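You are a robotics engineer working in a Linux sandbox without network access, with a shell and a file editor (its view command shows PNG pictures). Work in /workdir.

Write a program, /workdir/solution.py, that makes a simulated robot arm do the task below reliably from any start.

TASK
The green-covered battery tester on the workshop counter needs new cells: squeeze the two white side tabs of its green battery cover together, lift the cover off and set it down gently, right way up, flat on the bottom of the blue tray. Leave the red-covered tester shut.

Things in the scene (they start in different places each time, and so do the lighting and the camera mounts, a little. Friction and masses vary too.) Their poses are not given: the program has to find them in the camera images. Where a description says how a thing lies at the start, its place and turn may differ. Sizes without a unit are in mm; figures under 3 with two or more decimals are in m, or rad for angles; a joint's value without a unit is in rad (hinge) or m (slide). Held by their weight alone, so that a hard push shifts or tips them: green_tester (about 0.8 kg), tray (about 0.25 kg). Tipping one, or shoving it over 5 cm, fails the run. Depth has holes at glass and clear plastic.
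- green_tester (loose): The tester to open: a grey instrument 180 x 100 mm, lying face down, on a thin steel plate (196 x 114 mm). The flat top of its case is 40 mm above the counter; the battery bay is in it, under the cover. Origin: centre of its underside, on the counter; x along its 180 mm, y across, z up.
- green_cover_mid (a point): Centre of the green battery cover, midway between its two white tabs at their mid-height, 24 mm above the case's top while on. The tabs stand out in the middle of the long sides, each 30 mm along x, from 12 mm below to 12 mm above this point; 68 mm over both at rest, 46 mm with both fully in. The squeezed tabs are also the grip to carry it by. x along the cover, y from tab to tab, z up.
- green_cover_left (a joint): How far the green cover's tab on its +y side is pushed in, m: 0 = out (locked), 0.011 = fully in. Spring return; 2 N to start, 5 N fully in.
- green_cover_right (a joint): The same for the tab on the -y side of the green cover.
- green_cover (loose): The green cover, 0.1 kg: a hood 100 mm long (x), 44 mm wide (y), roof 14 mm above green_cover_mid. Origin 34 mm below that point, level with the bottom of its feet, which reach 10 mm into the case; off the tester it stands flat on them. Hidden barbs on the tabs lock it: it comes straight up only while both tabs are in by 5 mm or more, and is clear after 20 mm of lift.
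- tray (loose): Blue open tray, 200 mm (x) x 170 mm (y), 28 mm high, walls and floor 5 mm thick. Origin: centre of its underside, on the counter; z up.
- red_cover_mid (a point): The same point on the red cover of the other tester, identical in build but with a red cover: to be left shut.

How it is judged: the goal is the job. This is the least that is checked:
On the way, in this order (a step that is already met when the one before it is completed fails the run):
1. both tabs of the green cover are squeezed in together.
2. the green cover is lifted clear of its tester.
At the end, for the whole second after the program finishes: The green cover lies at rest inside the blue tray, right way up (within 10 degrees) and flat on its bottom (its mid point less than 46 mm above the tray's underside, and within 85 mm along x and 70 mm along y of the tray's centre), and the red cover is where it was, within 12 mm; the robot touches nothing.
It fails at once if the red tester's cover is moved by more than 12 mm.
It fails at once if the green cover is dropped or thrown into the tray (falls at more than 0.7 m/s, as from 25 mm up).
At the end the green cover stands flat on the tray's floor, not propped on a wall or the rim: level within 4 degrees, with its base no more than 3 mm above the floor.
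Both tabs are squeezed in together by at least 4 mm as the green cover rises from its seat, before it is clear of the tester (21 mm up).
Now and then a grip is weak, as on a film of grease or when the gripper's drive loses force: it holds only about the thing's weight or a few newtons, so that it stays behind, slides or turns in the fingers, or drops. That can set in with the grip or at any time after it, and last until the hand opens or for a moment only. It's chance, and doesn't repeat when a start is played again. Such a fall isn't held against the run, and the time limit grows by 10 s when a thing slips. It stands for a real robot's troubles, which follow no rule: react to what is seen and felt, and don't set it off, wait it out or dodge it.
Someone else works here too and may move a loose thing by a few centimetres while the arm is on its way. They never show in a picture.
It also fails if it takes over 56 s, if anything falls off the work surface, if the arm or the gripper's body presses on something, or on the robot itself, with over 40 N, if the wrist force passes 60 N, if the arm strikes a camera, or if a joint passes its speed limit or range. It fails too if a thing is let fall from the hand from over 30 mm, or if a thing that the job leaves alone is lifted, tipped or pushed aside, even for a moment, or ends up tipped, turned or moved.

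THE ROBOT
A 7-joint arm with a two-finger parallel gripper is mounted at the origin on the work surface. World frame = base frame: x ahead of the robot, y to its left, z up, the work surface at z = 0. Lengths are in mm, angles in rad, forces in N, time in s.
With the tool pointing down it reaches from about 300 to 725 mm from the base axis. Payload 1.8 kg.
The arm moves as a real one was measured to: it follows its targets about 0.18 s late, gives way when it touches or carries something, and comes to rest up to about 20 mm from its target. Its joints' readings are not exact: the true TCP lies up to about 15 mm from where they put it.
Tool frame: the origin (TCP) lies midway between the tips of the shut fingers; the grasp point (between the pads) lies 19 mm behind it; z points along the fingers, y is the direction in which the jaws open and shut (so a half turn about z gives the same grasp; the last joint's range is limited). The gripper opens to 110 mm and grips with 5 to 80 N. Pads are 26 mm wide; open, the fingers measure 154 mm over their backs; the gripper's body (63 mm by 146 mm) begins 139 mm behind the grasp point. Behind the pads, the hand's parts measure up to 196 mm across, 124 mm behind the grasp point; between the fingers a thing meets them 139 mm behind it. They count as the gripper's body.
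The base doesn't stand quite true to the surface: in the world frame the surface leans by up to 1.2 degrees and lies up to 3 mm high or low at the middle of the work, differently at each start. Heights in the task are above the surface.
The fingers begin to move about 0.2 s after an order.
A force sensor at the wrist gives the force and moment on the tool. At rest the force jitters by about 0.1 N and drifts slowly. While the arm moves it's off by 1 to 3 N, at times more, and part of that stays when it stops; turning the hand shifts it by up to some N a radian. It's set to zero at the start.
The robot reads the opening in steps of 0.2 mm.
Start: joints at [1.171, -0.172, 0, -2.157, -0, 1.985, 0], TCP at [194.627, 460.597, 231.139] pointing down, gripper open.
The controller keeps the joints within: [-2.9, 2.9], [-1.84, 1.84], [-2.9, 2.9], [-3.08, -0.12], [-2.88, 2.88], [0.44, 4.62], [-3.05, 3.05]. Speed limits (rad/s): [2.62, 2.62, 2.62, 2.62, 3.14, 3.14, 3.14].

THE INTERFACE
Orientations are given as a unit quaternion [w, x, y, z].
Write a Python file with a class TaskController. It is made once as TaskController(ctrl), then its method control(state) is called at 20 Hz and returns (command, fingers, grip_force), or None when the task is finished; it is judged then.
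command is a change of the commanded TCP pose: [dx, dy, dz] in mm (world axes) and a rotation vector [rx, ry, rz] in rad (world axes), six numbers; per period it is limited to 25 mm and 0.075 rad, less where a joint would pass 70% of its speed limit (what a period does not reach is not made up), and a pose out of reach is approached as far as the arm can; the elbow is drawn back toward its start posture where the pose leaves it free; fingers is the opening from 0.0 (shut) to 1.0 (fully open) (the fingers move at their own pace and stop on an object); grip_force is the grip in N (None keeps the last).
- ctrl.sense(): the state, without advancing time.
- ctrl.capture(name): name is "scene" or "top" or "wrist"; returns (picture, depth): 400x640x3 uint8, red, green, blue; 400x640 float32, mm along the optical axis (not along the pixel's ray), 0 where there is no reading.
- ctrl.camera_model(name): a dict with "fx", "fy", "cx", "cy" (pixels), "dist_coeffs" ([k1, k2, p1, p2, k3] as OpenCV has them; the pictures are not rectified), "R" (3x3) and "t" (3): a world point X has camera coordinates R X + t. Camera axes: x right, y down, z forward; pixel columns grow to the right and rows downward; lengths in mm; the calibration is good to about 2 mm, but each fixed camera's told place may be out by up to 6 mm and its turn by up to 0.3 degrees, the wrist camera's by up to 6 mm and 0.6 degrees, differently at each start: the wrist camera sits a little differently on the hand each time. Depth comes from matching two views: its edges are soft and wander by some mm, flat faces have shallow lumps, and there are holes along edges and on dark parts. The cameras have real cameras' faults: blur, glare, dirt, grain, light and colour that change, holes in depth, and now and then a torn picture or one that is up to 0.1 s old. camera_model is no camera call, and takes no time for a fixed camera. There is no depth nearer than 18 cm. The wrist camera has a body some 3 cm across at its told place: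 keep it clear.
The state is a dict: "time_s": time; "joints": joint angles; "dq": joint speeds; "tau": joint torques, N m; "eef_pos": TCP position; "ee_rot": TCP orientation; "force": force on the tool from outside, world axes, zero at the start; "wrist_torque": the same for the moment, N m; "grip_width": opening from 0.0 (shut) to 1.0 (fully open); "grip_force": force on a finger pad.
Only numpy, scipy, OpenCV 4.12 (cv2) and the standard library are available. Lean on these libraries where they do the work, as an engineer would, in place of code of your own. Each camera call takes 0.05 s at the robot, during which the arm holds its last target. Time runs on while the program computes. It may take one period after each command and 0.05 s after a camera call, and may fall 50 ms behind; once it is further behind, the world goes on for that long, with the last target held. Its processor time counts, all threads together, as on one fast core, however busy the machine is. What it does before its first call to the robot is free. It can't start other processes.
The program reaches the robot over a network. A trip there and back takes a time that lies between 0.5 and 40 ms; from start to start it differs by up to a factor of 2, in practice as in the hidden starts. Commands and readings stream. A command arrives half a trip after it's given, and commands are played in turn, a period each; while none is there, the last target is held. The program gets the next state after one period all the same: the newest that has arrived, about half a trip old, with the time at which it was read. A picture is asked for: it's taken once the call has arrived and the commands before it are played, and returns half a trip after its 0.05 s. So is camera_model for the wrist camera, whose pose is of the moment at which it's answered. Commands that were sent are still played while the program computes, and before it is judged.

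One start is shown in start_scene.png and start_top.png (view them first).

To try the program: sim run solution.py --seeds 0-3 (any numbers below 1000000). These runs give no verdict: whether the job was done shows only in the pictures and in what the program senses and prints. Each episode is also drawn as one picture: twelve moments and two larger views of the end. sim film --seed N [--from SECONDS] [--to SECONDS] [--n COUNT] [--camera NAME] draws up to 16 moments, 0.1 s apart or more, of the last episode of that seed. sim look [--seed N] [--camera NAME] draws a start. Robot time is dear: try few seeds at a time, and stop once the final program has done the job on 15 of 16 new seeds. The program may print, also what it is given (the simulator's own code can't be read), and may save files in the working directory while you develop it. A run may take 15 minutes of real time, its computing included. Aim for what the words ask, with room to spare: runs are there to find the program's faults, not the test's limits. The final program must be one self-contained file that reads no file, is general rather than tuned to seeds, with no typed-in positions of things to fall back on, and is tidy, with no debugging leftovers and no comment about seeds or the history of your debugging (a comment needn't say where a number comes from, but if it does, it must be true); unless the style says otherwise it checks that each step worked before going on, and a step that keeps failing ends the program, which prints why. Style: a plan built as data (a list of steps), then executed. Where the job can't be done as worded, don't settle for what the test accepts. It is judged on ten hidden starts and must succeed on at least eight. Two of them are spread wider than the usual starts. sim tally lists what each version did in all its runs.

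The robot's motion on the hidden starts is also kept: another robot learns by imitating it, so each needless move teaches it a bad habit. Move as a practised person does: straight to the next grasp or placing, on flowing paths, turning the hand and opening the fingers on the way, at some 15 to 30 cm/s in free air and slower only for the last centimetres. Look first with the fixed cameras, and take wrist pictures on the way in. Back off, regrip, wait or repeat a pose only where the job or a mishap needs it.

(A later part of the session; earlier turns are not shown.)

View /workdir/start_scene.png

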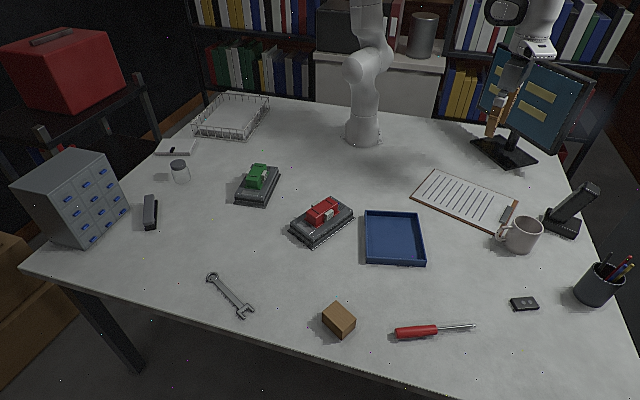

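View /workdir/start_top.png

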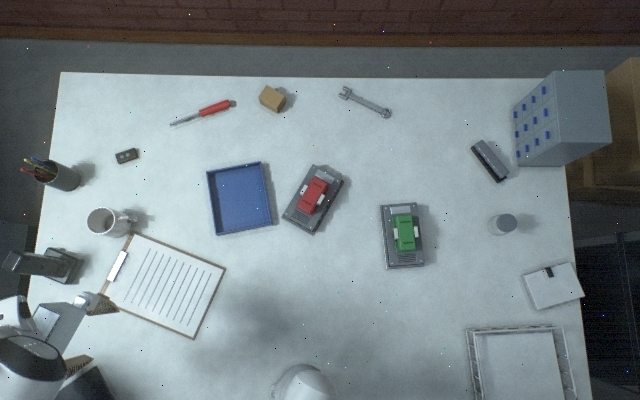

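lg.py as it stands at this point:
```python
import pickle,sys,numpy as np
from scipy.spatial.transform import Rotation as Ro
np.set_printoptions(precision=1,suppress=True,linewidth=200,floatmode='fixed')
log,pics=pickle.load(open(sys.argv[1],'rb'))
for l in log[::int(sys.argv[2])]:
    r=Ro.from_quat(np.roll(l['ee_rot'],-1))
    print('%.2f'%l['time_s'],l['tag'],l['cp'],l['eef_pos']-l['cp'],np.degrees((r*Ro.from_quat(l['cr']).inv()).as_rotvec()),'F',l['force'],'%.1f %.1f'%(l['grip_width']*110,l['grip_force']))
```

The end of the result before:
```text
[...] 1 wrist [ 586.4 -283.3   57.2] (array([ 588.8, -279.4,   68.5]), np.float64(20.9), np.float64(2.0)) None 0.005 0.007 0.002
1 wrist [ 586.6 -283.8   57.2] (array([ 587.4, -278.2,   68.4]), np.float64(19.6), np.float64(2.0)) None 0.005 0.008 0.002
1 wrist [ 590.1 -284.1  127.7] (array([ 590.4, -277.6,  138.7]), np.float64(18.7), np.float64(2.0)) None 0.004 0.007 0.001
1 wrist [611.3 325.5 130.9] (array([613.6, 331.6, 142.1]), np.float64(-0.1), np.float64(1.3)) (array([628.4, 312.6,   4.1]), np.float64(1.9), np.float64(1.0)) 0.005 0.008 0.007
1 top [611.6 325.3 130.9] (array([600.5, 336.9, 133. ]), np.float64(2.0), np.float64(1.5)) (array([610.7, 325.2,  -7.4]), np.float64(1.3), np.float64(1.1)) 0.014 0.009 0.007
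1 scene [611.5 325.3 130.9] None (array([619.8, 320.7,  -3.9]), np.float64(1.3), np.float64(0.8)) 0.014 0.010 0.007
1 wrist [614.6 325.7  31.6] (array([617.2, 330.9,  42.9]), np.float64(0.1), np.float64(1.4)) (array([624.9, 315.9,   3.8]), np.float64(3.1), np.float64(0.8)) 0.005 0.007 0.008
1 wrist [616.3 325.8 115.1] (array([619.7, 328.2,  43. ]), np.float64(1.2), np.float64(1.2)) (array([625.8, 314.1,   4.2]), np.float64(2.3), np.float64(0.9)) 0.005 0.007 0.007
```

```bash
cd /workdir; cat > tail.py <<'E'

import pickle, time as _t
_TC=TaskController
class _Spy:
    def __init__(s,c): s.c=c; s.pics=[]
    def __getattr__(s,n): return getattr(s.c,n)
    def capture(s,n):
        a=s.c.sense(); r=s.c.capture(n); s.pics.append((n,r[0],r[1],a,s.c.sense())); return r
_fc=View.find_cover;_ft=View.find_tray;NOTES=[]
def _a(s,*a,**k):
    r=_fc(s,*a,**k);NOTES.append(('cover',JOB.arm.time,s.tool.pos,r and (r.pos,r.rot.as_matrix())));return r
def _b(s,*a,**k):
    r=_ft(s,*a,**k);NOTES.append(('tray',JOB.arm.time,s.tool.pos,r and (r.pos,r.rot.as_matrix())));return r
View.find_cover=_a;View.find_tray=_b
class TaskController(_TC):
    def __init__(s,c):
        global JOB
        s.spy=_Spy(c);s.models={n:c.camera_model(n) for n in('top','scene','wrist')};super().__init__(s.spy);s.log=[];JOB=s.job
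        s.name='data/r_%d.pkl'%abs(int(s.models['top']['t'][0]*1000));print(s.name)
    def control(s,st):
        r=super().control(st);a=s.job.arm
        g=s.orders.gi_frame
        s.log.append(dict(st,ref=a.reference.pos,goal=a.goal.pos,err=difference(a.pose,a.goal),trim=a.trim.copy(),tag=g.f_locals['step'].name if g else 'end',cmd=r))
        if r is None or 54.9<st['time_s']<55.0: pickle.dump((s.log,s.spy.pics,NOTES,s.models,(s.job.mount.pos,s.job.mount.rot.as_matrix())),open(s.name,'wb'))
        return r
E
cat > lg.py <<'E'
import pickle,sys,numpy as np
np.set_printoptions(precision=1,suppress=True,linewidth=200,floatmode='fixed')
log,pics,notes,*_=pickle.load(open(sys.argv[1],'rb'));k=int(sys.argv[2]);a,b=(map(float,sys.argv[3:5]) if len(sys.argv)>3 else (0,99))
rows=[]
for i in range(1,len(log),k):
    l=log[i];v=np.linalg.norm(l['eef_pos']-log[i-1]['eef_pos'])/max(.01,l['time_s']-log[i-1]['time_s'])
    rows.append((l['time_s'],' '.join(map(str,['%.2f'%l['time_s'],l['tag'][:7],l['eef_pos'],'v%.0f'%v,'e',l['err'][:3],np.degrees(l['err'][3:]),'tr',l['trim'][:3],'F',l['force'],'%.1f %.1f'%(l['grip_width']*110,l['grip_force'])]))))
for n,t,p,r in notes: rows.append((t,'    >> %.2f %s at tool %s: %s'%(t,n,p,r and (r[0],'yaw %.1f'%np.degrees(np.arctan2(r[1][1,0],r[1][0,0])),'tilt %.1f'%np.degrees(np.arccos(r[1][2,2]))))))
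for t,r in sorted(rows,key=lambda x:x[0]):
    if a<=t<=b: print(r)
E
cat solution.py tail.py > dev.py; sim run dev.py --seeds 0-3
```

```text
seed 0: ran (9.39 s, 0.16 s of it while the program computed)
  peaks (forces smoothed over 0.04 s; joint_speed as a share of its limit): {'wrist_N': 13.05, 'joint_speed': 0.2}
  printed:
    data/r_67529.pkl
    8.0 s: the cover stands in the tray.
seed 1: ran (11.66 s, 0.05 s of it while the program computed)
  peaks (forces smoothed over 0.04 s; joint_speed as a share of its limit): {'wrist_N': 5.87, 'joint_speed': 0.28}
  printed:
    data/r_5502.pkl
    10.4 s: the cover stands in the tray.
seed 2: ran (9.25 s, 0.1 s of it while the program computed)
  peaks (forces smoothed over 0.04 s; joint_speed as a share of its limit): {'wrist_N': 12.99, 'joint_speed': 0.24}; upsets: ['tray was moved 19 mm at 5.3 s']
  printed:
    data/r_35544.pkl
    8.0 s: the cover stands in the tray.
seed 3: ran (9.35 s, 0.1 s of it while the program computed)
  peaks (forces smoothed over 0.04 s; joint_speed as a share of its limit): {'wrist_N': 9.45, 'joint_speed': 0.26}; upsets: ['tray was moved 25 mm at 5.1 s']
  printed:
    data/r_72871.pkl
    8.1 s: the cover stands in the tray.
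seed 0 drawn, picture: /workdir/pics/film_12_0.png
seed 1 drawn, picture: /workdir/pics/film_12_1.png
seed 2 drawn, picture: /workdir/pics/film_12_2.png
seed 3 drawn, picture: /workdir/pics/film_12_3.png
4 run
```

```bash
cd /workdir; python3 lg.py data/r_67529.pkl 1; python3 lg.py data/r_5502.pkl 3
```

```text
    >> 0.17 cover at tool [194.4 460.2 229.6]: (array([553.4, -18.7,  67.1]), 'yaw 158.0', 'tilt 0.9')
    >> 0.17 tray at tool [194.4 460.2 229.6]: (array([512.4, 249.1,   6.1]), 'yaw 156.4', 'tilt 0.7')
0.27 reach [194.4 460.2 229.6] v0 e [-358.9  478.7  175.6] [-0.4 -0.5 89.1] tr [ 0.1 -0.1 -0.0] F [-0.0 -0.1 -0.1] 110.0 0.0
0.32 reach [194.5 460.1 229.6] v1 e [-358.9  478.7  175.6] [-0.4 -0.5 89.1] tr [ 0.2 -0.2 -0.0] F [-0.3  0.1  0.1] 110.0 0.0
0.37 reach [194.9 459.7 229.4] v13 e [-358.4  478.3  175.4] [-0.4 -0.5 89.0] tr [ 0.3 -0.4 -0.0] F [-1.4  1.1  0.6] 110.0 0.0
0.42 reach [196.6 458.2 228.7] v48 e [-356.8  476.7  174.6] [-0.4 -0.3 88.7] tr [ 0.4 -0.5  0.0] F [-2.0  1.1  0.3] 110.0 0.0
0.47 reach [199.9 455.0 227.4] v94 e [-353.5  473.5  173.4] [-0.4 -0.2 88.3] tr [ 0.4 -0.6  0.0] F [-1.2  1.2  0.1] 110.0 0.0
0.52 reach [204.5 450.2 226.1] v136 e [-348.9  468.8  172.0] [-0.4  0.1 87.9] tr [ 0.5 -0.7  0.0] F [-0.9  1.3 -0.7] 110.0 0.0
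0.57 reach [210.4 444.1 224.8] v171 e [-343.0  462.6  170.7] [-0.4  0.3 87.3] tr [ 0.5 -0.8  0.1] F [-0.8  1.9 -1.6] 110.0 0.0
0.62 reach [217.4 436.6 223.8] v206 e [-336.0  455.1  169.7] [-0.4  0.5 86.6] tr [ 0.5 -0.9  0.1] F [-1.4  1.5 -0.7] 110.0 0.0
0.67 reach [225.4 427.9 223.2] v237 e [-328.0  446.4  169.1] [-0.4  0.6 85.7] tr [ 0.5 -0.9  0.1] F [-0.6  1.6  0.2] 110.0 0.0
0.72 reach [234.1 418.0 222.8] v263 e [-319.3  436.5  168.8] [-0.4  0.6 84.5] tr [ 0.6 -1.0  0.1] F [-1.2  0.0 -0.3] 110.0 0.0
0.77 reach [243.1 407.3 222.8] v281 e [-310.3  425.8  168.7] [-0.4  0.7 83.2] tr [ 0.6 -1.0  0.2] F [-1.8  0.1  1.2] 110.0 0.0
0.82 reach [252.3 396.0 222.9] v290 e [-301.1  414.5  168.9] [-0.4  0.7 81.7] tr [ 0.6 -1.1  0.2] F [-1.5  0.1  0.4] 110.0 0.0
0.87 reach [261.2 384.4 223.2] v293 e [-292.1  403.0  169.1] [-0.3  0.7 80.2] tr [ 0.5 -1.1  0.2] F [-0.2 -0.4 -0.8] 110.0 0.0
0.92 reach [270.0 372.7 223.4] v293 e [-283.4  391.2  169.3] [-0.2  0.6 78.6] tr [ 0.5 -1.1  0.2] F [-0.1 -0.4 -1.3] 110.0 0.0
0.97 reach [278.5 360.9 223.5] v290 e [-274.9  379.5  169.5] [-0.1  0.6 76.9] tr [ 0.5 -1.1  0.2] F [-1.0 -0.9 -0.8] 110.0 0.0
1.02 reach [286.8 349.2 223.6] v288 e [-266.6  367.7  169.5] [ 0.0  0.6 75.0] tr [ 0.5 -1.2  0.2] F [ 1.4  0.1 -0.2] 110.0 0.0
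1.07 reach [294.9 337.4 223.6] v286 e [-258.4  356.0  169.5] [ 0.1  0.6 72.7] tr [ 0.5 -1.2  0.2] F [0.1 1.4 0.0] 110.0 0.0
1.12 reach [302.9 325.9 223.4] v281 e [-250.5  344.4  169.3] [ 0.1  0.6 70.3] tr [ 0.5 -1.2  0.2] F [-0.4  0.5  0.1] 110.0 0.0
1.17 reach [310.6 314.4 223.1] v276 e [-242.8  333.0  169.1] [ 0.2  0.6 67.7] tr [ 0.5 -1.2  0.2] F [ 0.8 -0.4 -0.8] 110.0 0.0
1.22 reach [318.2 303.2 222.8] v272 e [-235.2  321.7  168.7] [ 0.2  0.6 64.9] tr [ 0.5 -1.2  0.2] F [ 1.3  0.3 -1.0] 110.0 0.0
1.27 reach [325.7 292.0 222.4] v269 e [-227.7  310.5  168.4] [ 0.2  0.7 62.1] tr [ 0.5 -1.2  0.2] F [-0.2  0.2 -0.2] 110.0 0.0
1.32 reach [333.2 280.9 222.0] v268 e [-220.2  299.4  168.0] [ 0.2  0.7 59.2] tr [ 0.5 -1.2  0.2] F [-1.2 -0.2 -0.7] 110.0 0.0
1.37 reach [340.7 269.8 221.6] v268 e [-212.7  288.4  167.6] [ 0.2  0.7 56.2] tr [ 0.5 -1.3  0.2] F [ 0.1  1.8 -0.8] 110.0 0.0
1.42 reach [348.2 258.8 221.2] v268 e [-205.1  277.3  167.2] [ 0.2  0.8 53.1] tr [ 0.5 -1.3  0.2] F [-0.3 -0.1 -1.2] 110.0 0.0
1.47 reach [355.9 247.9 220.9] v267 e [-197.5  266.4  166.8] [ 0.2  0.8 50.0] tr [ 0.5 -1.3  0.2] F [ 0.5 -0.2 -0.4] 110.0 0.0
1.52 reach [363.6 237.0 220.6] v267 e [-189.8  255.5  166.5] [ 0.2  0.8 46.9] tr [ 0.5 -1.3  0.2] F [ 1.0  1.0 -0.4] 110.0 0.0
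1.57 reach [371.2 226.1 220.5] v265 e [-182.2  244.6  166.4] [ 0.2  0.7 43.8] tr [ 0.5 -1.3  0.2] F [-0.2 -0.1  0.1] 110.0 0.0
1.62 reach [378.5 215.1 220.4] v264 e [-174.9  233.6  166.4] [ 0.3  0.6 40.6] tr [ 0.5 -1.3  0.2] F [0.2 0.8 0.5] 110.0 0.0
1.67 reach [385.6 204.1 220.4] v262 e [-167.8  222.6  166.3] [ 0.4  0.5 37.5] tr [ 0.5 -1.3  0.2] F [ 1.5 -1.0  0.1] 110.0 0.0
1.72 reach [392.4 193.0 220.3] v260 e [-161.0  211.5  166.3] [ 0.5  0.4 34.5] tr [ 0.5 -1.3  0.2] F [ 1.2  1.2 -0.1] 110.0 0.0
1.77 reach [399.0 181.9 220.2] v258 e [-154.4  200.5  166.1] [ 0.6  0.3 31.5] tr [ 0.6 -1.3  0.2] F [ 0.2  1.3 -0.5] 110.0 0.0
1.82 reach [405.4 170.9 219.7] v255 e [-148.0  189.4  165.6] [ 0.8  0.2 28.5] tr [ 0.6 -1.3  0.2] F [ 0.1 -0.1 -0.8] 110.0 0.0
1.87 reach [411.8 160.0 219.1] v254 e [-141.6  178.5  165.0] [ 0.9  0.1 25.7] tr [ 0.6 -1.3  0.2] F [ 0.9 -0.9  0.0] 110.0 0.0
1.92 reach [418.4 149.0 218.6] v256 e [-135.0  167.6  164.5] [ 0.9  0.0 22.9] tr [ 0.6 -1.3  0.2] F [ 1.2 -0.7  0.4] 110.0 0.0
1.97 reach [425.4 138.1 218.1] v259 e [-128.0  156.7  164.0] [ 1.0 -0.1 20.2] tr [ 0.6 -1.3  0.2] F [ 1.2 -1.5 -0.4] 110.0 0.0
2.02 reach [432.7 127.3 217.8] v263 e [-120.7  145.8  163.7] [ 1.0 -0.1 17.7] tr [ 0.6 -1.4  0.2] F [ 0.4 -0.8  0.1] 110.0 0.0
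2.07 reach [440.4 116.3 217.5] v267 e [-113.0  134.8  163.4] [ 0.9 -0.2 15.3] tr [ 0.7 -1.4  0.3] F [ 0.6 -1.2 -0.5] 110.0 0.0
2.12 reach [448.2 105.3 217.2] v271 e [-105.1  123.8  163.1] [ 0.8 -0.2 13.1] tr [ 0.7 -1.4  0.3] F [-0.3 -0.8  1.0] 110.0 0.0
2.17 reach [456.2  94.1 216.9] v275 e [-97.1 112.6 162.8] [ 0.7 -0.3 11.0] tr [ 0.7 -1.4  0.3] F [-0.3 -0.5 -0.6] 110.0 0.0
2.22 reach [464.3  82.8 216.6] v279 e [-89.1 101.3 162.5] [ 0.5 -0.3  9.2] tr [ 0.7 -1.4  0.3] F [-0.7 -1.3  0.4] 110.0 0.0
2.27 reach [472.4  71.2 216.2] v282 e [-81.0  89.7 162.1] [ 0.3 -0.3  7.5] tr [ 0.8 -1.4  0.3] F [0.3 0.1 0.8] 110.0 0.0
2.32 reach [480.5  59.7 215.6] v282 e [-72.9  78.2 161.6] [ 0.1 -0.4  6.0] tr [ 0.8 -1.4  0.3] F [-0.0  0.6  1.7] 110.0 0.0
2.37 reach [488.5  48.6 214.8] v274 e [-64.9  67.1 160.7] [-0.1 -0.4  4.4] tr [ 0.8 -1.4  0.3] F [-0.2 -0.6 -0.2] 110.0 0.0
2.42 reach [496.4  37.9 213.4] v266 e [-57.0  56.4 159.4] [-0.2 -0.4  2.9] tr [ 0.8 -1.4  0.3] F [ 0.8 -0.6  0.4] 110.0 0.0
2.47 reach [504.2  27.7 211.4] v260 e [-49.2  46.2 157.3] [-0.3 -0.4  1.6] tr [ 0.9 -1.4  0.3] F [ 0.5 -0.5  0.7] 110.0 0.0
2.52 reach [511.8  18.1 208.3] v254 e [-41.6  36.6 154.2] [-0.3 -0.5  0.7] tr [ 0.9 -1.4  0.3] F [-0.1 -1.3  0.5] 110.0 0.0
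2.57 reach [519.2   9.0 204.0] v249 e [-34.2  27.5 149.9] [-0.3 -0.5  0.1] tr [ 1.0 -1.4  0.3] F [ 0.8 -1.4  1.5] 110.0 0.0
2.62 reach [526.1   0.6 198.2] v246 e [-27.3  19.2 144.1] [-0.3 -0.5 -0.2] tr [ 1.0 -1.4  0.2] F [ 0.8 -1.6  0.7] 110.0 0.0
2.67 reach [532.2  -6.8 190.9] v241 e [-21.2  11.8 136.8] [-0.3 -0.5 -0.5] tr [ 1.1 -1.4  0.2] F [ 1.1 -1.5  0.7] 110.0 0.0
2.72 reach [537.3 -12.9 182.1] v237 e [-16.0   5.6 128.0] [-0.3 -0.5 -0.6] tr [ 1.2 -1.4  0.2] F [ 1.6 -0.3 -0.2] 110.0 0.0
2.77 reach [541.4 -17.7 172.1] v236 e [-18.7   9.5 110.5] [ 0.3  0.6 -0.9] tr [ 1.5 -1.3  0.2] F [ 1.9 -0.3 -0.8] 110.0 0.0
    >> 2.83 cover at tool [545.6 -22.2 158.1]: (array([564.2, -31.6,  60.5]), 'yaw 158.1', 'tilt 0.8')
2.88 reach [548.1 -24.2 147.9] v223 e [-16.2   7.5 100.3] [ 0.2  0.8 -0.9] tr [ 1.7 -1.2  0.2] F [ 1.1 -2.3 -0.7] 110.0 0.0
2.93 reach [549.7 -25.2 138.7] v187 e [-14.7   6.4  91.1] [ 0.0  1.0 -0.9] tr [ 1.8 -1.0  0.2] F [ 0.8 -0.7 -0.6] 110.0 0.0
2.98 reach [551.6 -25.3 130.1] v176 e [-12.7   6.3  82.5] [-0.1  1.0 -0.9] tr [ 1.9 -0.8  0.1] F [ 0.7 -1.4  0.6] 110.0 0.0
3.03 reach [554.0 -25.3 121.2] v184 e [-6.9  1.6 59.8] [-0.4  1.0 -1.3] tr [ 2.0 -0.5  0.1] F [ 1.0 -1.0  1.2] 110.0 0.0
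    >> 3.09 cover at tool [556.5 -26.0 110.7]: (array([563.2, -27.6,  63.9]), 'yaw 158.6', 'tilt 1.0')
3.14 reach [558.3 -27.3 102.1] v181 e [-5.1  0.4 51.2] [-0.5  0.9 -1.2] tr [ 2.1 -0.5  0.0] F [ 0.8 -0.3 -0.7] 110.0 0.0
3.19 reach [559.2 -28.9  94.6] v156 e [-1.6 -3.1 33.5] [-0.9  0.8 -0.9] tr [ 2.5 -0.2 -0.1] F [ 0.5 -1.2 -0.6] 110.0 0.0
    >> 3.26 cover at tool [560.5 -30.5  86.0]: (array([561.9, -27.4,  65.5]), 'yaw 158.4', 'tilt 0.8')
3.31 reach [561.4 -31.3  80.4] v125 e [-0.7 -3.9 27.8] [-0.9  0.7 -0.8] tr [ 2.6 -0.0 -0.1] F [ 1.2 -1.4 -1.1] 110.0 0.0
3.36 reach [561.8 -32.1  75.8] v93 e [-0.3 -4.7 23.3] [-0.9  0.7 -0.7] tr [ 2.7  0.3 -0.1] F [ 0.4 -1.5 -1.0] 110.0 0.0
3.41 reach [562.2 -32.2  72.1] v75 e [ 0.1 -4.8 19.5] [-0.9  0.7 -0.7] tr [ 2.8  0.6 -0.2] F [-0.0 -1.1 -0.1] 110.0 0.0
3.46 reach [562.7 -31.9  68.7] v67 e [ 0.6 -4.5 16.2] [-0.8  0.6 -0.6] tr [ 2.8  0.8 -0.2] F [ 0.6 -0.6 -0.1] 110.0 0.0
3.51 reach [562.9 -31.3  65.8] v60 e [ 2.2 -5.7  5.4] [-0.8  0.4 -0.3] tr [ 2.8  1.3 -0.2] F [ 0.9 -0.5 -0.8] 110.0 0.0
    >> 3.57 cover at tool [562.9 -30.6  62.9]: (array([560.5, -24.9,  70.4]), 'yaw 158.3', 'tilt 0.9')
3.62 squeeze [562.8 -30.0  60.8] v48 e [ 2.1 -5.1  3.3] [-0.7  0.3 -0.2] tr [ 2.7  1.6 -0.3] F [ 0.2 -0.7 -0.9] 110.0 0.0
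3.67 squeeze [562.6 -29.5  59.1] v35 e [ 1.8 -4.6  1.7] [-0.6  0.3 -0.1] tr [ 2.7  1.7 -0.3] F [ 0.3 -0.7 -0.5] 110.0 0.0
3.72 squeeze [562.4 -29.0  57.8] v29 e [ 1.6 -4.1  0.3] [-0.5  0.3 -0.1] tr [ 2.7  1.9 -0.4] F [ 0.3 -0.7 -0.2] 110.0 0.0
3.77 squeeze [562.2 -28.3  56.6] v27 e [ 1.5 -3.4 -0.8] [-0.4  0.2 -0.1] tr [ 2.7  2.0 -0.5] F [ 0.5 -0.8 -0.2] 110.0 0.0
3.82 squeeze [562.0 -27.6  55.8] v22 e [ 1.2 -2.7 -1.7] [-0.3  0.2 -0.0] tr [ 2.7  2.1 -0.6] F [ 0.7 -0.6 -0.2] 110.0 0.0
3.87 squeeze [561.7 -27.0  55.2] v17 e [ 1.0 -2.1 -2.2] [-0.3  0.2 -0.0] tr [ 2.6  2.2 -0.6] F [ 0.4 -0.6 -0.3] 103.3 0.0
3.92 squeeze [561.7 -26.4  55.0] v12 e [ 0.9 -1.5 -2.5] [-0.2  0.2  0.0] tr [ 2.6  2.2 -0.5] F [ 0.4 -0.5 -0.5] 87.1 0.0
3.97 squeeze [561.8 -25.9  54.8] v10 e [ 1.0 -1.0 -2.6] [-0.2  0.2  0.0] tr [ 2.5  2.3 -0.4] F [ 0.1 -1.2  0.1] 67.9 0.9
4.02 squeeze [561.9 -25.6  54.8] v8 e [ 1.2 -0.7 -2.6] [-0.1  0.1  0.0] tr [ 2.4  2.3 -0.2] F [-0.5 -0.2  2.5] 47.8 4.9
4.07 squeeze [562.0 -25.5  55.0] v5 e [ 1.3 -0.6 -2.5] [-0.1  0.1  0.0] tr [ 2.3  2.4 -0.2] F [-0.1 -0.6  0.9] 43.3 30.0
4.12 lift [562.1 -25.5  54.9] v1 e [  49.5 -274.3   25.4] [-0.6 -1.0  1.9] tr [ 2.2  2.4 -0.2] F [-0.2 -1.4  2.5] 43.3 30.0
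4.17 lift [562.1 -25.5  55.0] v1 e [  49.5 -274.3   25.4] [-0.5 -1.0  1.9] tr [ 2.0  2.5 -0.2] F [-0.5 -1.2  2.3] 43.3 30.0
4.22 lift [562.1 -25.5  55.0] v0 e [  49.6 -274.3   25.4] [-0.5 -1.0  1.9] tr [ 1.9  2.5 -0.2] F [-0.2 -1.2  2.6] 43.3 30.0
4.27 lift [562.1 -25.5  55.0] v1 e [  49.6 -274.3   25.5] [-0.4 -1.0  1.9] tr [ 1.8  2.6 -0.2] F [-0.3 -1.4  1.3] 43.3 30.0
4.32 lift [562.2 -25.6  55.1] v2 e [  49.6 -274.3   25.6] [-0.4 -1.0  1.8] tr [ 1.6  2.7 -0.2] F [-0.2 -1.5 -0.4] 43.3 30.0
4.37 lift [562.2 -25.6  55.3] v3 e [  49.7 -274.4   25.7] [-0.3 -1.0  1.8] tr [ 1.5  2.7 -0.2] F [-0.1 -1.6 -1.8] 43.3 30.0
4.42 lift [562.4 -25.6  55.7] v10 e [  49.9 -274.4   26.2] [-0.3 -1.1  1.8] tr [ 1.3  2.8 -0.2] F [-0.3 -1.6 -1.9] 43.3 30.0
4.47 lift [563.0 -25.4  56.9] v26 e [  50.5 -274.2   27.3] [-0.2 -1.2  1.8] tr [ 1.1  2.8 -0.2] F [-0.4 -1.6 -2.8] 43.3 30.0
4.52 lift [563.6 -25.1  58.9] v43 e [  51.1 -273.9   29.4] [-0.1 -1.3  1.7] tr [ 0.9  2.9 -0.2] F [-0.2 -1.9 -2.7] 43.3 30.0
4.57 lift [563.8 -24.6  61.9] v62 e [  51.2 -273.4   32.4] [-0.0 -1.4  1.8] tr [ 0.8  2.8 -0.2] F [ 0.5 -1.8 -2.9] 43.3 30.0
4.62 lift [563.7 -24.1  66.2] v87 e [  51.1 -272.9   36.7] [ 0.1 -1.5  1.8] tr [ 0.6  2.8 -0.2] F [ 0.5 -1.5 -2.5] 43.3 30.0
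4.67 lift [563.5 -22.7  71.9] v116 e [  51.0 -271.5   42.4] [ 0.2 -1.6  2.0] tr [ 0.5  2.7 -0.2] F [ 0.7 -2.0 -2.5] 43.3 30.0
4.72 lift [563.2 -20.6  78.5] v139 e [  50.7 -269.4   49.0] [ 0.3 -1.7  2.2] tr [ 0.4  2.6 -0.2] F [ 0.3 -1.7 -1.5] 43.3 30.0
4.77 carry [562.7 -17.6  85.5] v153 e [  49.3 -260.7   65.0] [ 0.6 -2.0  2.9] tr [0.3 2.5 0.1] F [-0.2 -2.5 -0.8] 43.3 30.0
    >> 4.83 cover at tool [561.8 -11.9  94.5]: (array([560.4, -10.0, 112.4]), 'yaw 157.7', 'tilt 2.1')
4.88 carry [561.0  -6.4 100.4] v160 e [  48.4 -255.2   70.8] [ 0.7 -2.0  3.1] tr [0.2 2.4 0.1] F [ 0.7 -1.4  0.2] 43.3 30.0
4.93 carry [560.3  -0.7 105.1] v150 e [  47.8 -249.5   75.5] [ 0.8 -2.1  3.2] tr [0.1 2.5 0.2] F [ 1.1 -0.4  0.1] 43.3 30.0
4.98 carry [559.6   5.9 108.5] v150 e [  47.1 -242.8   79.0] [ 0.8 -2.1  3.2] tr [0.1 2.5 0.2] F [ 1.4 -2.6  0.1] 43.3 30.0
5.03 carry [558.6  14.8 110.9] v184 e [  46.0 -234.0   81.4] [ 0.8 -2.0  3.0] tr [0.0 2.5 0.3] F [ 0.9 -2.8 -1.0] 43.3 30.0
5.08 carry [557.4  26.2 112.3] v231 e [  44.9 -222.6   82.8] [ 0.8 -2.0  2.9] tr [-0.0  2.6  0.3] F [ 0.7 -2.3 -1.7] 43.3 30.0
5.13 carry [556.0  39.7 112.8] v272 e [  43.5 -209.1   83.3] [ 0.8 -1.8  2.8] tr [-0.1  2.6  0.3] F [-0.8 -2.1 -2.2] 43.3 30.0
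5.18 carry [554.3  54.6 112.7] v301 e [  41.8 -194.2   83.2] [ 0.8 -1.7  2.7] tr [-0.1  2.6  0.3] F [ 1.0 -2.8 -1.9] 43.3 30.0
5.23 carry [552.0  70.3 112.4] v316 e [  39.5 -178.5   82.9] [ 0.9 -1.6  2.7] tr [-0.2  2.6  0.4] F [ 1.3 -1.7 -1.3] 43.3 30.0
5.28 carry [549.2  86.0 112.1] v319 e [  36.7 -162.8   82.5] [ 0.9 -1.5  2.6] tr [-0.2  2.6  0.4] F [ 1.5 -1.0 -1.6] 43.3 30.0
5.33 carry [546.1 101.3 111.9] v313 e [  33.6 -147.5   82.3] [ 1.0 -1.4  2.5] tr [-0.2  2.6  0.4] F [ 0.9 -0.3 -1.6] 43.3 30.0
5.38 carry [542.9 116.0 111.7] v301 e [  30.3 -132.8   82.2] [ 1.0 -1.2  2.4] tr [-0.3  2.5  0.4] F [ 0.4  0.4 -1.5] 43.3 30.0
5.43 carry [539.4 130.0 111.6] v289 e [  26.8 -118.8   82.1] [ 1.1 -1.1  2.3] tr [-0.3  2.5  0.5] F [ 0.5  0.1 -1.4] 43.3 30.0
5.48 carry [535.8 143.4 111.6] v277 e [  23.2 -105.4   82.0] [ 1.2 -1.1  2.1] tr [-0.3  2.5  0.5] F [ 0.1 -1.0 -1.0] 43.3 30.0
5.53 carry [532.0 156.3 111.5] v268 e [ 19.5 -92.5  82.0] [ 1.2 -1.0  2.0] tr [-0.3  2.5  0.5] F [ 0.9 -0.5 -0.5] 43.3 30.0
5.58 carry [528.1 168.8 111.5] v262 e [ 15.6 -80.0  82.0] [ 1.3 -0.9  1.8] tr [-0.3  2.4  0.5] F [ 0.1 -0.4 -0.5] 43.3 30.0
5.63 carry [524.2 181.0 111.6] v258 e [  1.6 -60.5  79.4] [1.7 0.6 0.6] tr [-0.3  2.4  0.6] F [-0.6  0.1 -1.3] 43.3 30.0
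    >> 5.69 cover at tool [519.6 195.1 112.0]: (array([518.5, 196.9, 129.9]), 'yaw 156.4', 'tilt 1.9')
    >> 5.69 tray at tool [519.6 195.1 112.0]: (array([516.8, 256.4,  11.5]), 'yaw -22.6', 'tilt 1.2')
5.74 carry [516.1 206.8 112.2] v249 e [ -1.8 -48.8  79.6] [1.7 0.6 0.5] tr [-0.3  2.4  0.6] F [ 0.6 -0.1  0.0] 43.3 30.0
5.79 carry [513.1 217.1 112.2] v215 e [ -4.8 -38.5  79.6] [1.7 0.6 0.6] tr [-0.2  2.4  0.6] F [ 0.4 -0.6  0.1] 43.3 30.0
5.84 carry [510.4 226.0 111.5] v186 e [ -7.5 -29.6  78.8] [1.7 0.7 0.6] tr [-0.2  2.4  0.6] F [ 0.9 -1.2 -0.6] 43.3 30.0
5.89 carry [507.7 234.1 109.4] v176 e [-10.2 -21.5  76.8] [1.5 0.7 0.6] tr [-0.1  2.4  0.6] F [ 0.0 -1.2  0.7] 43.3 30.0
5.94 carry [505.8 241.6 105.9] v169 e [-12.2 -14.0  73.3] [1.3 0.8 0.7] tr [-0.0  2.4  0.6] F [0.8 0.4 0.4] 43.3 30.0
5.99 carry [504.8 248.1 101.1] v164 e [-13.2  -7.5  68.4] [1.1 0.7 0.9] tr [0.1 2.4 0.6] F [0.9 1.3 0.2] 43.3 30.0
6.04 carry [504.5 253.2  95.0] v158 e [-13.5  -2.4  62.4] [1.0 0.6 1.0] tr [0.2 2.4 0.6] F [ 0.5  0.5 -0.2] 43.3 30.0
6.09 carry [504.7 256.5  88.2] v152 e [-20.0  13.7  53.7] [0.7 0.6 0.5] tr [0.8 2.2 0.5] F [ 0.4  1.1 -0.9] 43.3 30.0
    >> 6.16 cover at tool [505.7 258.6  78.7]: (array([504.6, 260.5,  96.6]), 'yaw 157.3', 'tilt 1.5')
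    >> 6.16 tray at tool [505.7 258.6  78.7]: (array([524.6, 245.7,   3.9]), 'yaw -21.9', 'tilt 1.4')
6.21 carry [506.6 258.9  71.9] v142 e [-19.1  14.0  46.9] [0.7 0.6 0.5] tr [1.1 2.1 0.5] F [ 0.1 -0.9 -1.5] 43.3 30.0
6.26 carry [507.1 258.7  65.8] v121 e [-18.5  13.8  40.8] [0.6 0.7 0.6] tr [1.6 2.0 0.5] F [-0.4 -0.9 -1.5] 43.3 30.0
6.31 carry [508.0 258.3  60.5] v108 e [-17.6  13.4  35.5] [0.6 0.7 0.5] tr [2.2 1.8 0.5] F [-0.6 -0.8 -1.3] 43.3 30.0
6.36 carry [509.5 257.6  55.4] v107 e [-16.1  12.7  30.4] [0.5 0.7 0.5] tr [2.9 1.5 0.5] F [ 0.2 -0.4 -1.2] 43.3 30.0
6.41 carry [511.3 256.4  50.4] v109 e [-14.3  11.5  25.4] [0.5 0.6 0.4] tr [3.6 1.2 0.5] F [ 0.2 -0.2 -1.3] 43.3 30.0
6.46 carry [513.2 254.7  45.6] v109 e [-12.5   9.8  20.6] [0.4 0.5 0.3] tr [4.2 0.8 0.5] F [ 0.4 -0.6 -1.7] 43.3 30.0
6.51 carry [515.0 252.8  41.0] v106 e [-9.0  5.7  7.0] [0.3 0.4 0.0] tr [5.6 0.1 0.6] F [-0.7 -1.0 -1.7] 43.3 30.0
    >> 6.57 cover at tool [516.8 250.6  36.1]: (array([515.4, 252.4,  54.0]), 'yaw 157.1', 'tilt 1.0')
6.62 set dow [518.1 248.9  32.5] v91 e [-7.7  4.1  3.4] [ 0.2  0.3 -0.1] tr [ 6.2 -0.1  0.6] F [-7.8 -0.7 29.3] 43.3 29.9
6.67 set dow [519.9 249.1  33.4] v40 e [-5.9  4.3  5.5] [ 0.3  0.1 -0.1] tr [ 6.7 -0.5  0.6] F [ 1.9 -0.2 -0.2] 43.3 30.0
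6.72 set dow [520.9 248.9  33.2] v22 e [-4.8  4.0  6.6] [ 0.3  0.0 -0.1] tr [ 7.1 -0.8  0.6] F [ 0.5 -0.7 -0.2] 43.3 30.0
6.77 release [521.6 248.5  32.7] v17 e [-4.2  3.6  2.0] [ 0.3 -0.0 -0.2] tr [ 7.4 -1.1  0.6] F [-0.8 -0.7  5.5] 43.3 30.0
6.82 release [522.1 248.2  32.9] v12 e [-3.6  3.4  2.1] [ 0.3 -0.1 -0.2] tr [ 7.8 -1.4  0.6] F [-0.2 -0.0  3.6] 43.3 30.0
6.87 release [522.4 248.0  32.9] v8 e [-3.3  3.1  2.1] [ 0.3 -0.1 -0.2] tr [ 8.1 -1.7  0.6] F [-0.1  0.0  2.8] 43.3 30.0
6.92 release [522.6 247.6  33.0] v9 e [-3.1  2.7  2.2] [ 0.3 -0.1 -0.3] tr [ 8.4 -1.9  0.6] F [-0.1 -0.1  1.2] 43.3 30.0
6.97 release [522.9 247.2  33.0] v11 e [-2.8  2.3  2.2] [ 0.3 -0.1 -0.3] tr [ 8.7 -2.2  0.6] F [-0.1 -0.3  1.1] 43.3 30.0
7.02 release [523.2 246.6  32.9] v13 e [-2.5  1.7  2.2] [ 0.2 -0.1 -0.3] tr [ 8.9 -2.3  0.6] F [ 0.1 -0.3  0.5] 50.0 3.9
7.07 release [523.5 246.0  32.8] v14 e [-2.2  1.1  2.1] [ 0.2 -0.1 -0.4] tr [ 9.1 -2.5  0.6] F [ 0.2 -0.2  1.4] 66.2 1.6
7.12 release [523.9 245.5  32.8] v13 e [ -0.0   1.3 -67.9] [ 0.2 -0.2 -0.4] tr [ 9.3 -2.5  0.6] F [ 0.3 -0.3  0.4] 80.1 0.0
7.17 release [524.3 244.8  32.5] v16 e [  0.4   0.6 -68.2] [ 0.1 -0.2 -0.4] tr [ 9.5 -2.5  0.6] F [ 0.5 -0.2  0.6] 85.4 0.0
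7.22 release [524.6 244.2  32.1] v16 e [  0.7   0.0 -68.6] [ 0.1 -0.2 -0.4] tr [ 9.6 -2.4  0.6] F [ 0.3 -0.4 -0.2] 87.1 0.0
7.27 release [525.0 243.8  31.9] v12 e [  1.1  -0.4 -68.8] [ 0.0 -0.2 -0.4] tr [ 9.7 -2.3  0.6] F [ 0.1 -0.5 -0.4] 87.6 0.0
7.32 release [525.5 243.7  32.0] v11 e [  1.6  -0.5 -68.7] [ 0.0 -0.2 -0.5] tr [ 9.7 -2.2  0.6] F [ 0.5 -0.7 -0.5] 87.9 0.0
7.37 release [526.5 243.9  32.7] v24 e [  2.6  -0.3 -68.0] [ 0.1 -0.3 -0.5] tr [ 9.6 -2.1  0.6] F [ 0.4 -0.6 -0.5] 87.9 0.0
7.42 release [528.1 244.6  34.0] v43 e [  4.2   0.4 -66.8] [ 0.2 -0.4 -0.5] tr [ 9.3 -2.1  0.6] F [-0.3 -0.5 -0.4] 88.1 0.0
7.47 release [530.0 245.5  35.9] v57 e [  6.1   1.3 -64.8] [ 0.2 -0.6 -0.5] tr [ 8.9 -2.2  0.6] F [ 0.2 -0.4 -0.8] 88.1 0.0
7.52 release [531.5 246.1  38.9] v68 e [  7.6   1.9 -61.8] [ 0.2 -0.6 -0.5] tr [ 8.5 -2.3  0.6] F [ 0.7 -0.5 -1.0] 88.1 0.0
7.57 release [532.6 246.5  43.3] v90 e [  8.7   2.3 -57.4] [ 0.2 -0.6 -0.5] tr [ 8.1 -2.4  0.6] F [ 0.9 -0.4 -1.4] 88.1 0.0
7.62 release [533.4 246.7  48.9] v113 e [  9.5   2.5 -51.8] [ 0.2 -0.6 -0.5] tr [ 7.7 -2.4  0.6] F [ 0.6 -0.5 -1.1] 88.1 0.0
7.67 release [533.9 246.7  55.5] v132 e [ 10.0   2.5 -45.3] [ 0.1 -0.5 -0.5] tr [ 7.3 -2.5  0.6] F [ 0.1 -0.4 -1.2] 88.1 0.0
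7.72 release [534.1 246.6  62.6] v143 e [ 10.2   2.4 -38.1] [ 0.1 -0.5 -0.5] tr [ 6.8 -2.7  0.6] F [ 0.6 -0.0 -0.3] 88.1 0.0
7.77 release [534.2 246.4  69.8] v145 e [ 10.3   2.2 -30.9] [ 0.0 -0.5 -0.5] tr [ 6.3 -2.8  0.6] F [ 0.3 -0.2  0.3] 88.1 0.0
7.82 release [534.0 246.2  76.8] v139 e [ 10.1   2.0 -23.9] [ 0.0 -0.5 -0.5] tr [ 5.8 -2.9  0.6] F [0.9 0.1 0.2] 88.1 0.0
7.87 release [533.6 245.8  83.1] v127 e [  9.7   1.6 -17.6] [-0.0 -0.6 -0.5] tr [ 5.2 -2.9  0.6] F [ 0.8 -0.4  1.1] 88.1 0.0
7.92 release [533.1 245.4  88.7] v111 e [  9.2   1.2 -12.1] [-0.0 -0.6 -0.5] tr [ 4.6 -3.0  0.6] F [0.3 0.6 1.5] 88.1 0.0
7.97 end [532.5 245.1  93.0] v88 e [ 8.0  0.5 -4.1] [-0.0 -0.6 -0.5] tr [ 4.6 -3.0  0.6] F [ 0.4 -0.5  1.2] 88.1 0.0
    >> 8.03 cover at tool [531.9 244.7  96.7]: (array([522.9, 245.1,  53.8]), 'yaw 158.1', 'tilt 1.1')
    >> 8.03 tray at tool [531.9 244.7  96.7]: (array([521.5, 243.6,  14.8]), 'yaw -22.1', 'tilt 1.4')
    >> 0.17 cover at tool [194.4 460.2 229.6]: (array([ 585.5, -265.3,   54.9]), 'yaw 21.0', 'tilt 2.2')
    >> 0.17 tray at tool [194.4 460.2 229.6]: (array([609.8, 326.5,  -6.9]), 'yaw 1.8', 'tilt 1.0')
0.22 reach [194.5 460.2 229.6] v0 e [-390.8  725.4  187.8] [ 0.1 -0.9 46.1] tr [ 0.0 -0.0  0.0] F [0.0 0.1 0.1] 110.0 0.0
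0.37 reach [195.8 458.6 228.6] v34 e [-389.4  723.9  186.8] [ 0.0 -0.8 45.9] tr [ 0.2 -0.3  0.0] F [-0.7  0.5  0.4] 110.0 0.0
0.52 reach [203.1 448.5 224.9] v117 e [-382.1  713.7  183.0] [-0.2 -0.3 45.2] tr [ 0.3 -0.7  0.1] F [-1.2  1.9  0.4] 110.0 0.0
0.67 reach [218.5 425.8 222.6] v219 e [-366.7  691.1  180.7] [-0.3  0.1 44.5] tr [ 0.4 -1.0  0.2] F [-1.1  1.3 -1.1] 110.0 0.0
0.82 reach [240.8 391.8 222.6] v287 e [-344.4  657.1  180.8] [-0.3  0.1 43.3] tr [ 0.4 -1.1  0.3] F [-0.2  0.9 -0.6] 110.0 0.0
0.97 reach [262.9 353.9 223.2] v291 e [-322.3  619.1  181.3] [-0.1 -0.1 41.6] tr [ 0.3 -1.2  0.3] F [ 1.0  0.3 -0.2] 110.0 0.0
1.12 reach [282.6 316.5 222.6] v277 e [-302.6  581.8  180.7] [ 0.0 -0.2 39.5] tr [ 0.3 -1.3  0.3] F [-0.8 -0.5 -0.2] 110.0 0.0
1.27 reach [301.5 280.2 221.0] v272 e [-283.8  545.4  179.1] [ 0.2 -0.3 37.0] tr [ 0.3 -1.4  0.3] F [0.3 0.6 0.5] 110.0 0.0
1.42 reach [320.5 244.1 219.2] v273 e [-264.7  509.3  177.3] [ 0.2 -0.4 34.1] tr [ 0.2 -1.5  0.3] F [ 0.8 -0.0 -0.0] 110.0 0.0
1.57 reach [339.6 207.8 217.5] v274 e [-245.7  473.0  175.7] [ 0.3 -0.4 31.0] tr [ 0.2 -1.6  0.4] F [-0.3  0.6 -0.5] 110.0 0.0
1.72 reach [358.1 171.3 216.2] v272 e [-227.2  436.6  174.3] [ 0.4 -0.4 27.7] tr [ 0.1 -1.7  0.4] F [-0.3 -0.2  0.1] 110.0 0.0
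1.87 reach [373.4 134.3 214.0] v264 e [-211.8  399.6  172.2] [ 0.5 -0.2 24.3] tr [ 0.1 -1.8  0.4] F [-0.2  0.4  2.8] 110.0 0.0
2.02 reach [385.4  98.0 212.4] v250 e [-199.8  363.3  170.6] [ 0.8 -0.1 20.9] tr [ 0.2 -1.8  0.4] F [-0.6 -0.1 -0.6] 110.0 0.0
2.17 reach [400.3  63.8 212.9] v250 e [-184.9  329.1  171.0] [ 1.3 -0.4 17.5] tr [ 0.3 -1.9  0.5] F [ 0.4  0.6 -0.6] 110.0 0.0
2.32 reach [418.6  28.8 212.9] v270 e [-166.6  294.1  171.1] [ 1.3 -0.7 14.2] tr [ 0.4 -1.9  0.5] F [0.9 0.4 0.8] 110.0 0.0
2.47 reach [438.0  -8.7 211.7] v287 e [-147.2  256.5  169.8] [ 0.6 -0.8 11.2] tr [ 0.4 -2.0  0.5] F [-0.0 -0.6  0.1] 110.0 0.0
2.62 reach [456.8 -45.1 210.0] v265 e [-128.4  220.1  168.2] [ 0.2 -0.7  8.3] tr [ 0.5 -2.0  0.5] F [0.5 0.3 1.7] 110.0 0.0
2.77 reach [475.4 -79.4 208.8] v260 e [-109.8  185.8  166.9] [ 0.3 -0.6  5.6] tr [ 0.6 -2.0  0.5] F [-0.9  0.1  0.7] 110.0 0.0
2.92 reach [ 494.8 -113.8  207.7] v266 e [-90.5 151.5 165.9] [ 0.4 -0.6  3.3] tr [ 0.7 -2.1  0.5] F [-0.9 -0.5  0.1] 110.0 0.0
3.07 reach [ 515.9 -149.0  206.5] v278 e [-69.3 116.3 164.7] [ 0.4 -1.0  1.5] tr [ 0.8 -2.1  0.5] F [-1.0 -0.3 -0.3] 110.0 0.0
3.22 reach [ 537.8 -185.1  204.1] v281 e [-47.4  80.1 162.2] [ 0.1 -1.5  0.2] tr [ 0.9 -2.2  0.5] F [ 0.6  0.3 -0.3] 110.0 0.0
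3.37 reach [ 556.6 -221.2  196.7] v274 e [-28.6  44.1 154.8] [-0.1 -1.5 -0.6] tr [ 1.0 -2.3  0.4] F [-1.0 -0.9  0.2] 110.0 0.0
3.52 reach [ 569.6 -250.4  178.0] v233 e [-15.6  14.9 136.1] [-0.3 -0.9 -0.8] tr [ 1.2 -2.3  0.4] F [-1.6 -1.5  1.2] 110.0 0.0
    >> 3.67 cover at tool [ 575.6 -265.2  145.2]: (array([ 590.9, -288.2,   57.6]), 'yaw 20.6', 'tilt 2.2')
3.73 reach [ 576.9 -267.1  133.8] v234 e [-13.7  21.4  89.2] [ 1.4  0.2 -0.5] tr [ 1.9 -2.3  0.4] F [ 0.9 -0.2 -1.9] 110.0 0.0
    >> 3.88 cover at tool [ 580.9 -270.6  105.2]: (array([ 592.2, -285.4,   61.1]), 'yaw 21.0', 'tilt 2.2')
3.93 reach [ 582.5 -272.6   97.7] v166 e [-9.5 13.3 49.5] [ 0.8  1.0 -0.7] tr [ 3.0 -2.1  0.3] F [-0.9  0.4 -2.3] 110.0 0.0
    >> 4.09 cover at tool [ 584.9 -279.4   79.7]: (array([ 591.7, -285.0,   64.3]), 'yaw 20.9', 'tilt 2.1')
4.14 reach [ 585.8 -281.2   75.4] v103 e [-5.8  4.2 24.1] [ 0.2  0.9 -0.6] tr [ 4.5 -2.9  0.3] F [ 0.3  0.2 -0.2] 110.0 0.0
4.29 reach [ 587.6 -284.3   67.5] v46 e [-3.9  1.1 16.2] [ 0.1  0.7 -0.6] tr [ 5.6 -3.2  0.4] F [-0.1 -0.0  0.0] 110.0 0.0
    >> 4.46 cover at tool [ 591.2 -284.2   62.3]: (array([ 592.3, -281.8,   67.3]), 'yaw 21.1', 'tilt 1.6')
4.51 reach [ 592.2 -284.0   60.8] v36 e [ 0.1 -1.9  6.4] [ 0.2  0.1 -0.7] tr [ 5.9 -3.8  0.4] F [-0.1  0.2  0.2] 110.0 0.0
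4.66 squeeze [ 594.1 -283.2   56.5] v34 e [ 2.0 -1.1  2.2] [ 0.3 -0.1 -0.6] tr [ 5.4 -4.3 -0.1] F [ 0.2 -0.4 -0.0] 110.0 0.0
4.81 squeeze [ 595.3 -281.9   53.1] v17 e [ 3.2  0.2 -1.2] [ 0.4 -0.2 -0.3] tr [ 4.5 -4.7 -0.3] F [-0.2  0.1 -0.1] 110.0 0.0
4.96 squeeze [ 595.5 -281.9   51.9] v8 e [ 3.4  0.3 -2.4] [ 0.4 -0.1  0.2] tr [ 3.5 -4.9  0.2] F [-0.6 -0.2  0.1] 87.1 0.0
5.11 squeeze [ 595.6 -282.6   51.8] v6 e [ 3.5 -0.5 -2.5] [ 0.3 -0.1  0.5] tr [ 2.4 -4.8  0.7] F [-0.5  0.7 -0.0] 43.1 30.0
5.26 lift [ 595.5 -282.5   51.7] v1 e [ -14.7 -608.9   35.2] [-1.1 -0.2 20.1] tr [ 1.4 -4.7  0.7] F [-0.6  1.0  1.1] 43.1 30.2
5.41 lift [ 595.4 -282.6   52.0] v11 e [ -14.8 -609.0   35.5] [-1.2 -0.1 20.4] tr [ 0.5 -4.6  0.7] F [-0.9  0.8 -1.7] 43.1 30.0
5.56 lift [ 596.8 -282.9   56.6] v48 e [ -13.5 -609.4   40.0] [-1.4 -0.3 20.5] tr [-0.4 -4.4  0.7] F [ 0.3  0.9 -1.9] 43.1 30.0
5.71 lift [ 596.6 -283.4   70.7] v121 e [ -13.6 -609.8   54.1] [-1.7 -0.4 20.4] tr [-1.0 -4.1  0.7] F [-0.6 -0.3 -3.3] 43.1 30.0
    >> 5.87 cover at tool [ 594.9 -280.7   97.5]: (array([ 590.8, -280.4,  115.1]), 'yaw 20.7', 'tilt 2.0')
5.92 carry [ 594.7 -278.0  106.9] v191 e [ -15.5 -604.4   90.3] [-1.7 -0.6 19.9] tr [-1.3 -3.8  1.0] F [-1.1 -0.0 -1.0] 43.1 30.0
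6.07 carry [ 596.6 -263.2  128.3] v177 e [ -13.6 -589.7  111.7] [-1.5 -0.8 19.5] tr [-1.4 -3.5  1.1] F [-0.3 -2.1  0.9] 43.1 30.0
6.22 carry [ 602.4 -233.0  137.7] v245 e [  -7.8 -559.4  121.2] [-1.4 -0.9 19.0] tr [-1.5 -3.3  1.1] F [ 0.0 -0.2  1.2] 43.1 30.0
6.37 carry [ 605.0 -188.8  136.3] v312 e [  -5.3 -515.2  119.8] [-1.1 -0.4 18.4] tr [-1.6 -3.2  1.1] F [-0.6  0.5 -2.1] 43.1 30.0
6.52 carry [ 604.3 -142.8  133.7] v299 e [  -5.9 -469.2  117.1] [-0.7  0.3 17.4] tr [-1.7 -3.1  1.2] F [-0.3 -0.1 -1.4] 43.1 30.0
6.67 carry [ 603.2 -100.6  133.5] v274 e [  -7.1 -427.0  116.9] [-0.5  0.6 15.9] tr [-1.8 -3.1  1.3] F [-0.8 -0.5 -0.6] 43.1 30.0
6.82 carry [602.4 -60.4 134.6] v267 e [  -7.8 -386.8  118.0] [-0.4  0.7 14.2] tr [-1.8 -3.1  1.4] F [-0.4  0.2 -3.0] 43.1 30.0
6.97 carry [602.2 -20.1 135.3] v270 e [  -8.0 -346.5  118.8] [-0.3  0.7 12.2] tr [-1.8 -3.1  1.4] F [-1.8  0.8 -0.1] 43.1 30.0
7.12 carry [602.0  20.7 135.4] v273 e [  -8.3 -305.7  118.8] [-0.2  0.7 10.2] tr [-1.8 -3.1  1.5] F [-1.2  2.0 -0.3] 43.1 30.0
7.27 carry [599.2  61.3 135.4] v270 e [ -11.0 -265.2  118.8] [-0.1  0.7  8.2] tr [-1.8 -3.1  1.6] F [-0.1 -0.9 -1.5] 43.1 30.0
7.42 carry [594.7 100.8 136.1] v263 e [ -15.5 -225.7  119.5] [-0.0  0.6  6.3] tr [-1.7 -3.0  1.6] F [-0.5 -0.2 -1.5] 43.1 30.0
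7.57 carry [593.6 140.1 138.3] v264 e [ -16.6 -186.3  121.7] [0.0 0.2 4.5] tr [-1.6 -3.0  1.7] F [-1.5 -0.5 -1.3] 43.1 30.0
7.72 carry [595.8 180.0 139.2] v268 e [ -14.4 -146.4  122.6] [ 0.2 -0.4  2.9] tr [-1.5 -3.0  1.7] F [-0.2 -0.0 -0.4] 43.1 30.0
7.87 carry [597.2 219.7 138.4] v264 e [ -13.1 -106.7  121.9] [ 0.3 -0.5  1.7] tr [-1.4 -3.0  1.7] F [-1.4  0.4 -1.4] 43.1 30.0
8.02 carry [597.7 259.2 137.7] v263 e [-12.5 -67.2 121.1] [ 0.4 -0.4  0.9] tr [-1.3 -2.9  1.7] F [-1.1  1.3  0.2] 43.1 30.0
8.17 carry [598.6 296.1 133.8] v233 e [-11.6 -30.3 117.3] [ 0.4 -0.4  0.5] tr [-1.2 -2.8  1.7] F [-0.2  0.8 -0.2] 43.1 30.0
    >> 8.32 cover at tool [596.7 319.4 116.7]: (array([593.0, 320.3, 134.3]), 'yaw 1.6', 'tilt 1.4')
    >> 8.32 tray at tool [596.7 319.4 116.7]: (array([626.9, 314.7,  -3.5]), 'yaw 2.7', 'tilt 1.0')
8.38 carry [596.1 322.7 108.5] v175 e [-34.9   7.4  90.5] [ 1.2  1.4 -0.4] tr [-0.6 -2.8  1.7] F [-0.7  1.3  0.3] 43.1 30.0
8.53 carry [599.1 323.8  82.4] v186 e [-31.8   8.5  64.4] [ 0.9  1.7 -0.4] tr [ 0.4 -2.7  1.6] F [-1.4  0.7 -1.6] 43.1 30.0
    >> 8.68 cover at tool [610.2 316.0  56.8]: (array([606.3, 317.3,  74.4]), 'yaw 1.1', 'tilt 1.9')
    >> 8.68 tray at tool [610.2 316.0  56.8]: (array([633.4, 308.6,  -3.1]), 'yaw 2.2', 'tilt 1.1')
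8.73 carry [613.6 313.8  50.7] v160 e [-23.9   4.6  32.3] [ 0.0  1.6 -0.3] tr [ 2.8 -2.3  1.7] F [ 0.6 -0.6 -2.6] 43.1 30.0
8.88 carry [621.0 310.6  38.2] v86 e [-16.5   1.5  19.8] [-0.2  1.2 -0.5] tr [ 4.1 -1.8  1.8] F [-0.5 -0.4 -1.5] 43.1 30.0
    >> 8.99 cover at tool [625.5 309.2  31.5]: (array([621.3, 311.2,  49.0]), 'yaw -0.1', 'tilt 1.5')
9.09 set dow [628.4 307.8  26.5] v54 e [-9.1 -1.4  4.1] [-0.1  0.6 -0.8] tr [ 6.3 -1.1  1.9] F [-0.5 -0.3 -1.6] 43.1 30.0
9.24 release [631.8 307.7  25.7] v20 e [-5.5 -1.6  2.7] [-0.0  0.2 -0.9] tr [ 8.0 -0.5  1.9] F [-0.2  0.3 -0.4] 43.1 30.0
9.39 release [633.6 307.9  25.2] v10 e [-3.7 -1.4  2.3] [-0.0  0.1 -0.9] tr [ 9.2 -0.1  1.9] F [-0.7  0.1 -0.8] 50.0 3.9
9.54 release [635.2 308.3  24.5] v12 e [ -1.6  -2.4 -68.5] [-0.1 -0.0 -0.9] tr [10.0  0.3  1.9] F [-0.3  0.2  0.1] 85.4 0.0
9.69 release [637.0 308.9  24.5] v17 e [  0.2  -1.7 -68.4] [-0.1 -0.2 -0.8] tr [10.3  0.5  1.9] F [-0.1  0.1 -0.2] 87.9 0.0
9.84 release [642.1 311.3  29.7] v72 e [  5.3   0.7 -63.3] [ 0.1 -0.8 -0.5] tr [9.5 0.3 1.9] F [-0.2 -0.3 -0.0] 88.1 0.0
9.99 release [646.7 313.4  43.5] v116 e [ 10.0   2.7 -49.5] [ 0.2 -1.1 -0.2] tr [ 8.1 -0.3  1.9] F [-0.1  0.4 -1.0] 88.1 0.0
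10.14 release [647.4 313.2  64.3] v143 e [ 10.7   2.5 -28.6] [-0.0 -1.1 -0.0] tr [ 6.5 -0.8  1.9] F [ 0.5 -0.6  0.9] 88.1 0.0
10.29 end [646.3 312.1  83.0] v110 e [ 9.0  1.0 -4.7] [-0.3 -0.9  0.1] tr [ 5.2 -1.1  1.9] F [ 0.8 -0.6  1.3] 88.1 0.0
    >> 10.36 cover at tool [645.8 311.6  88.3]: (array([630.7, 306.8,  47.2]), 'yaw 0.9', 'tilt 1.0')
    >> 10.36 tray at tool [645.8 311.6  88.3]: (array([625.9, 310.1,   8.1]), 'yaw 2.2', 'tilt 1.0')
```

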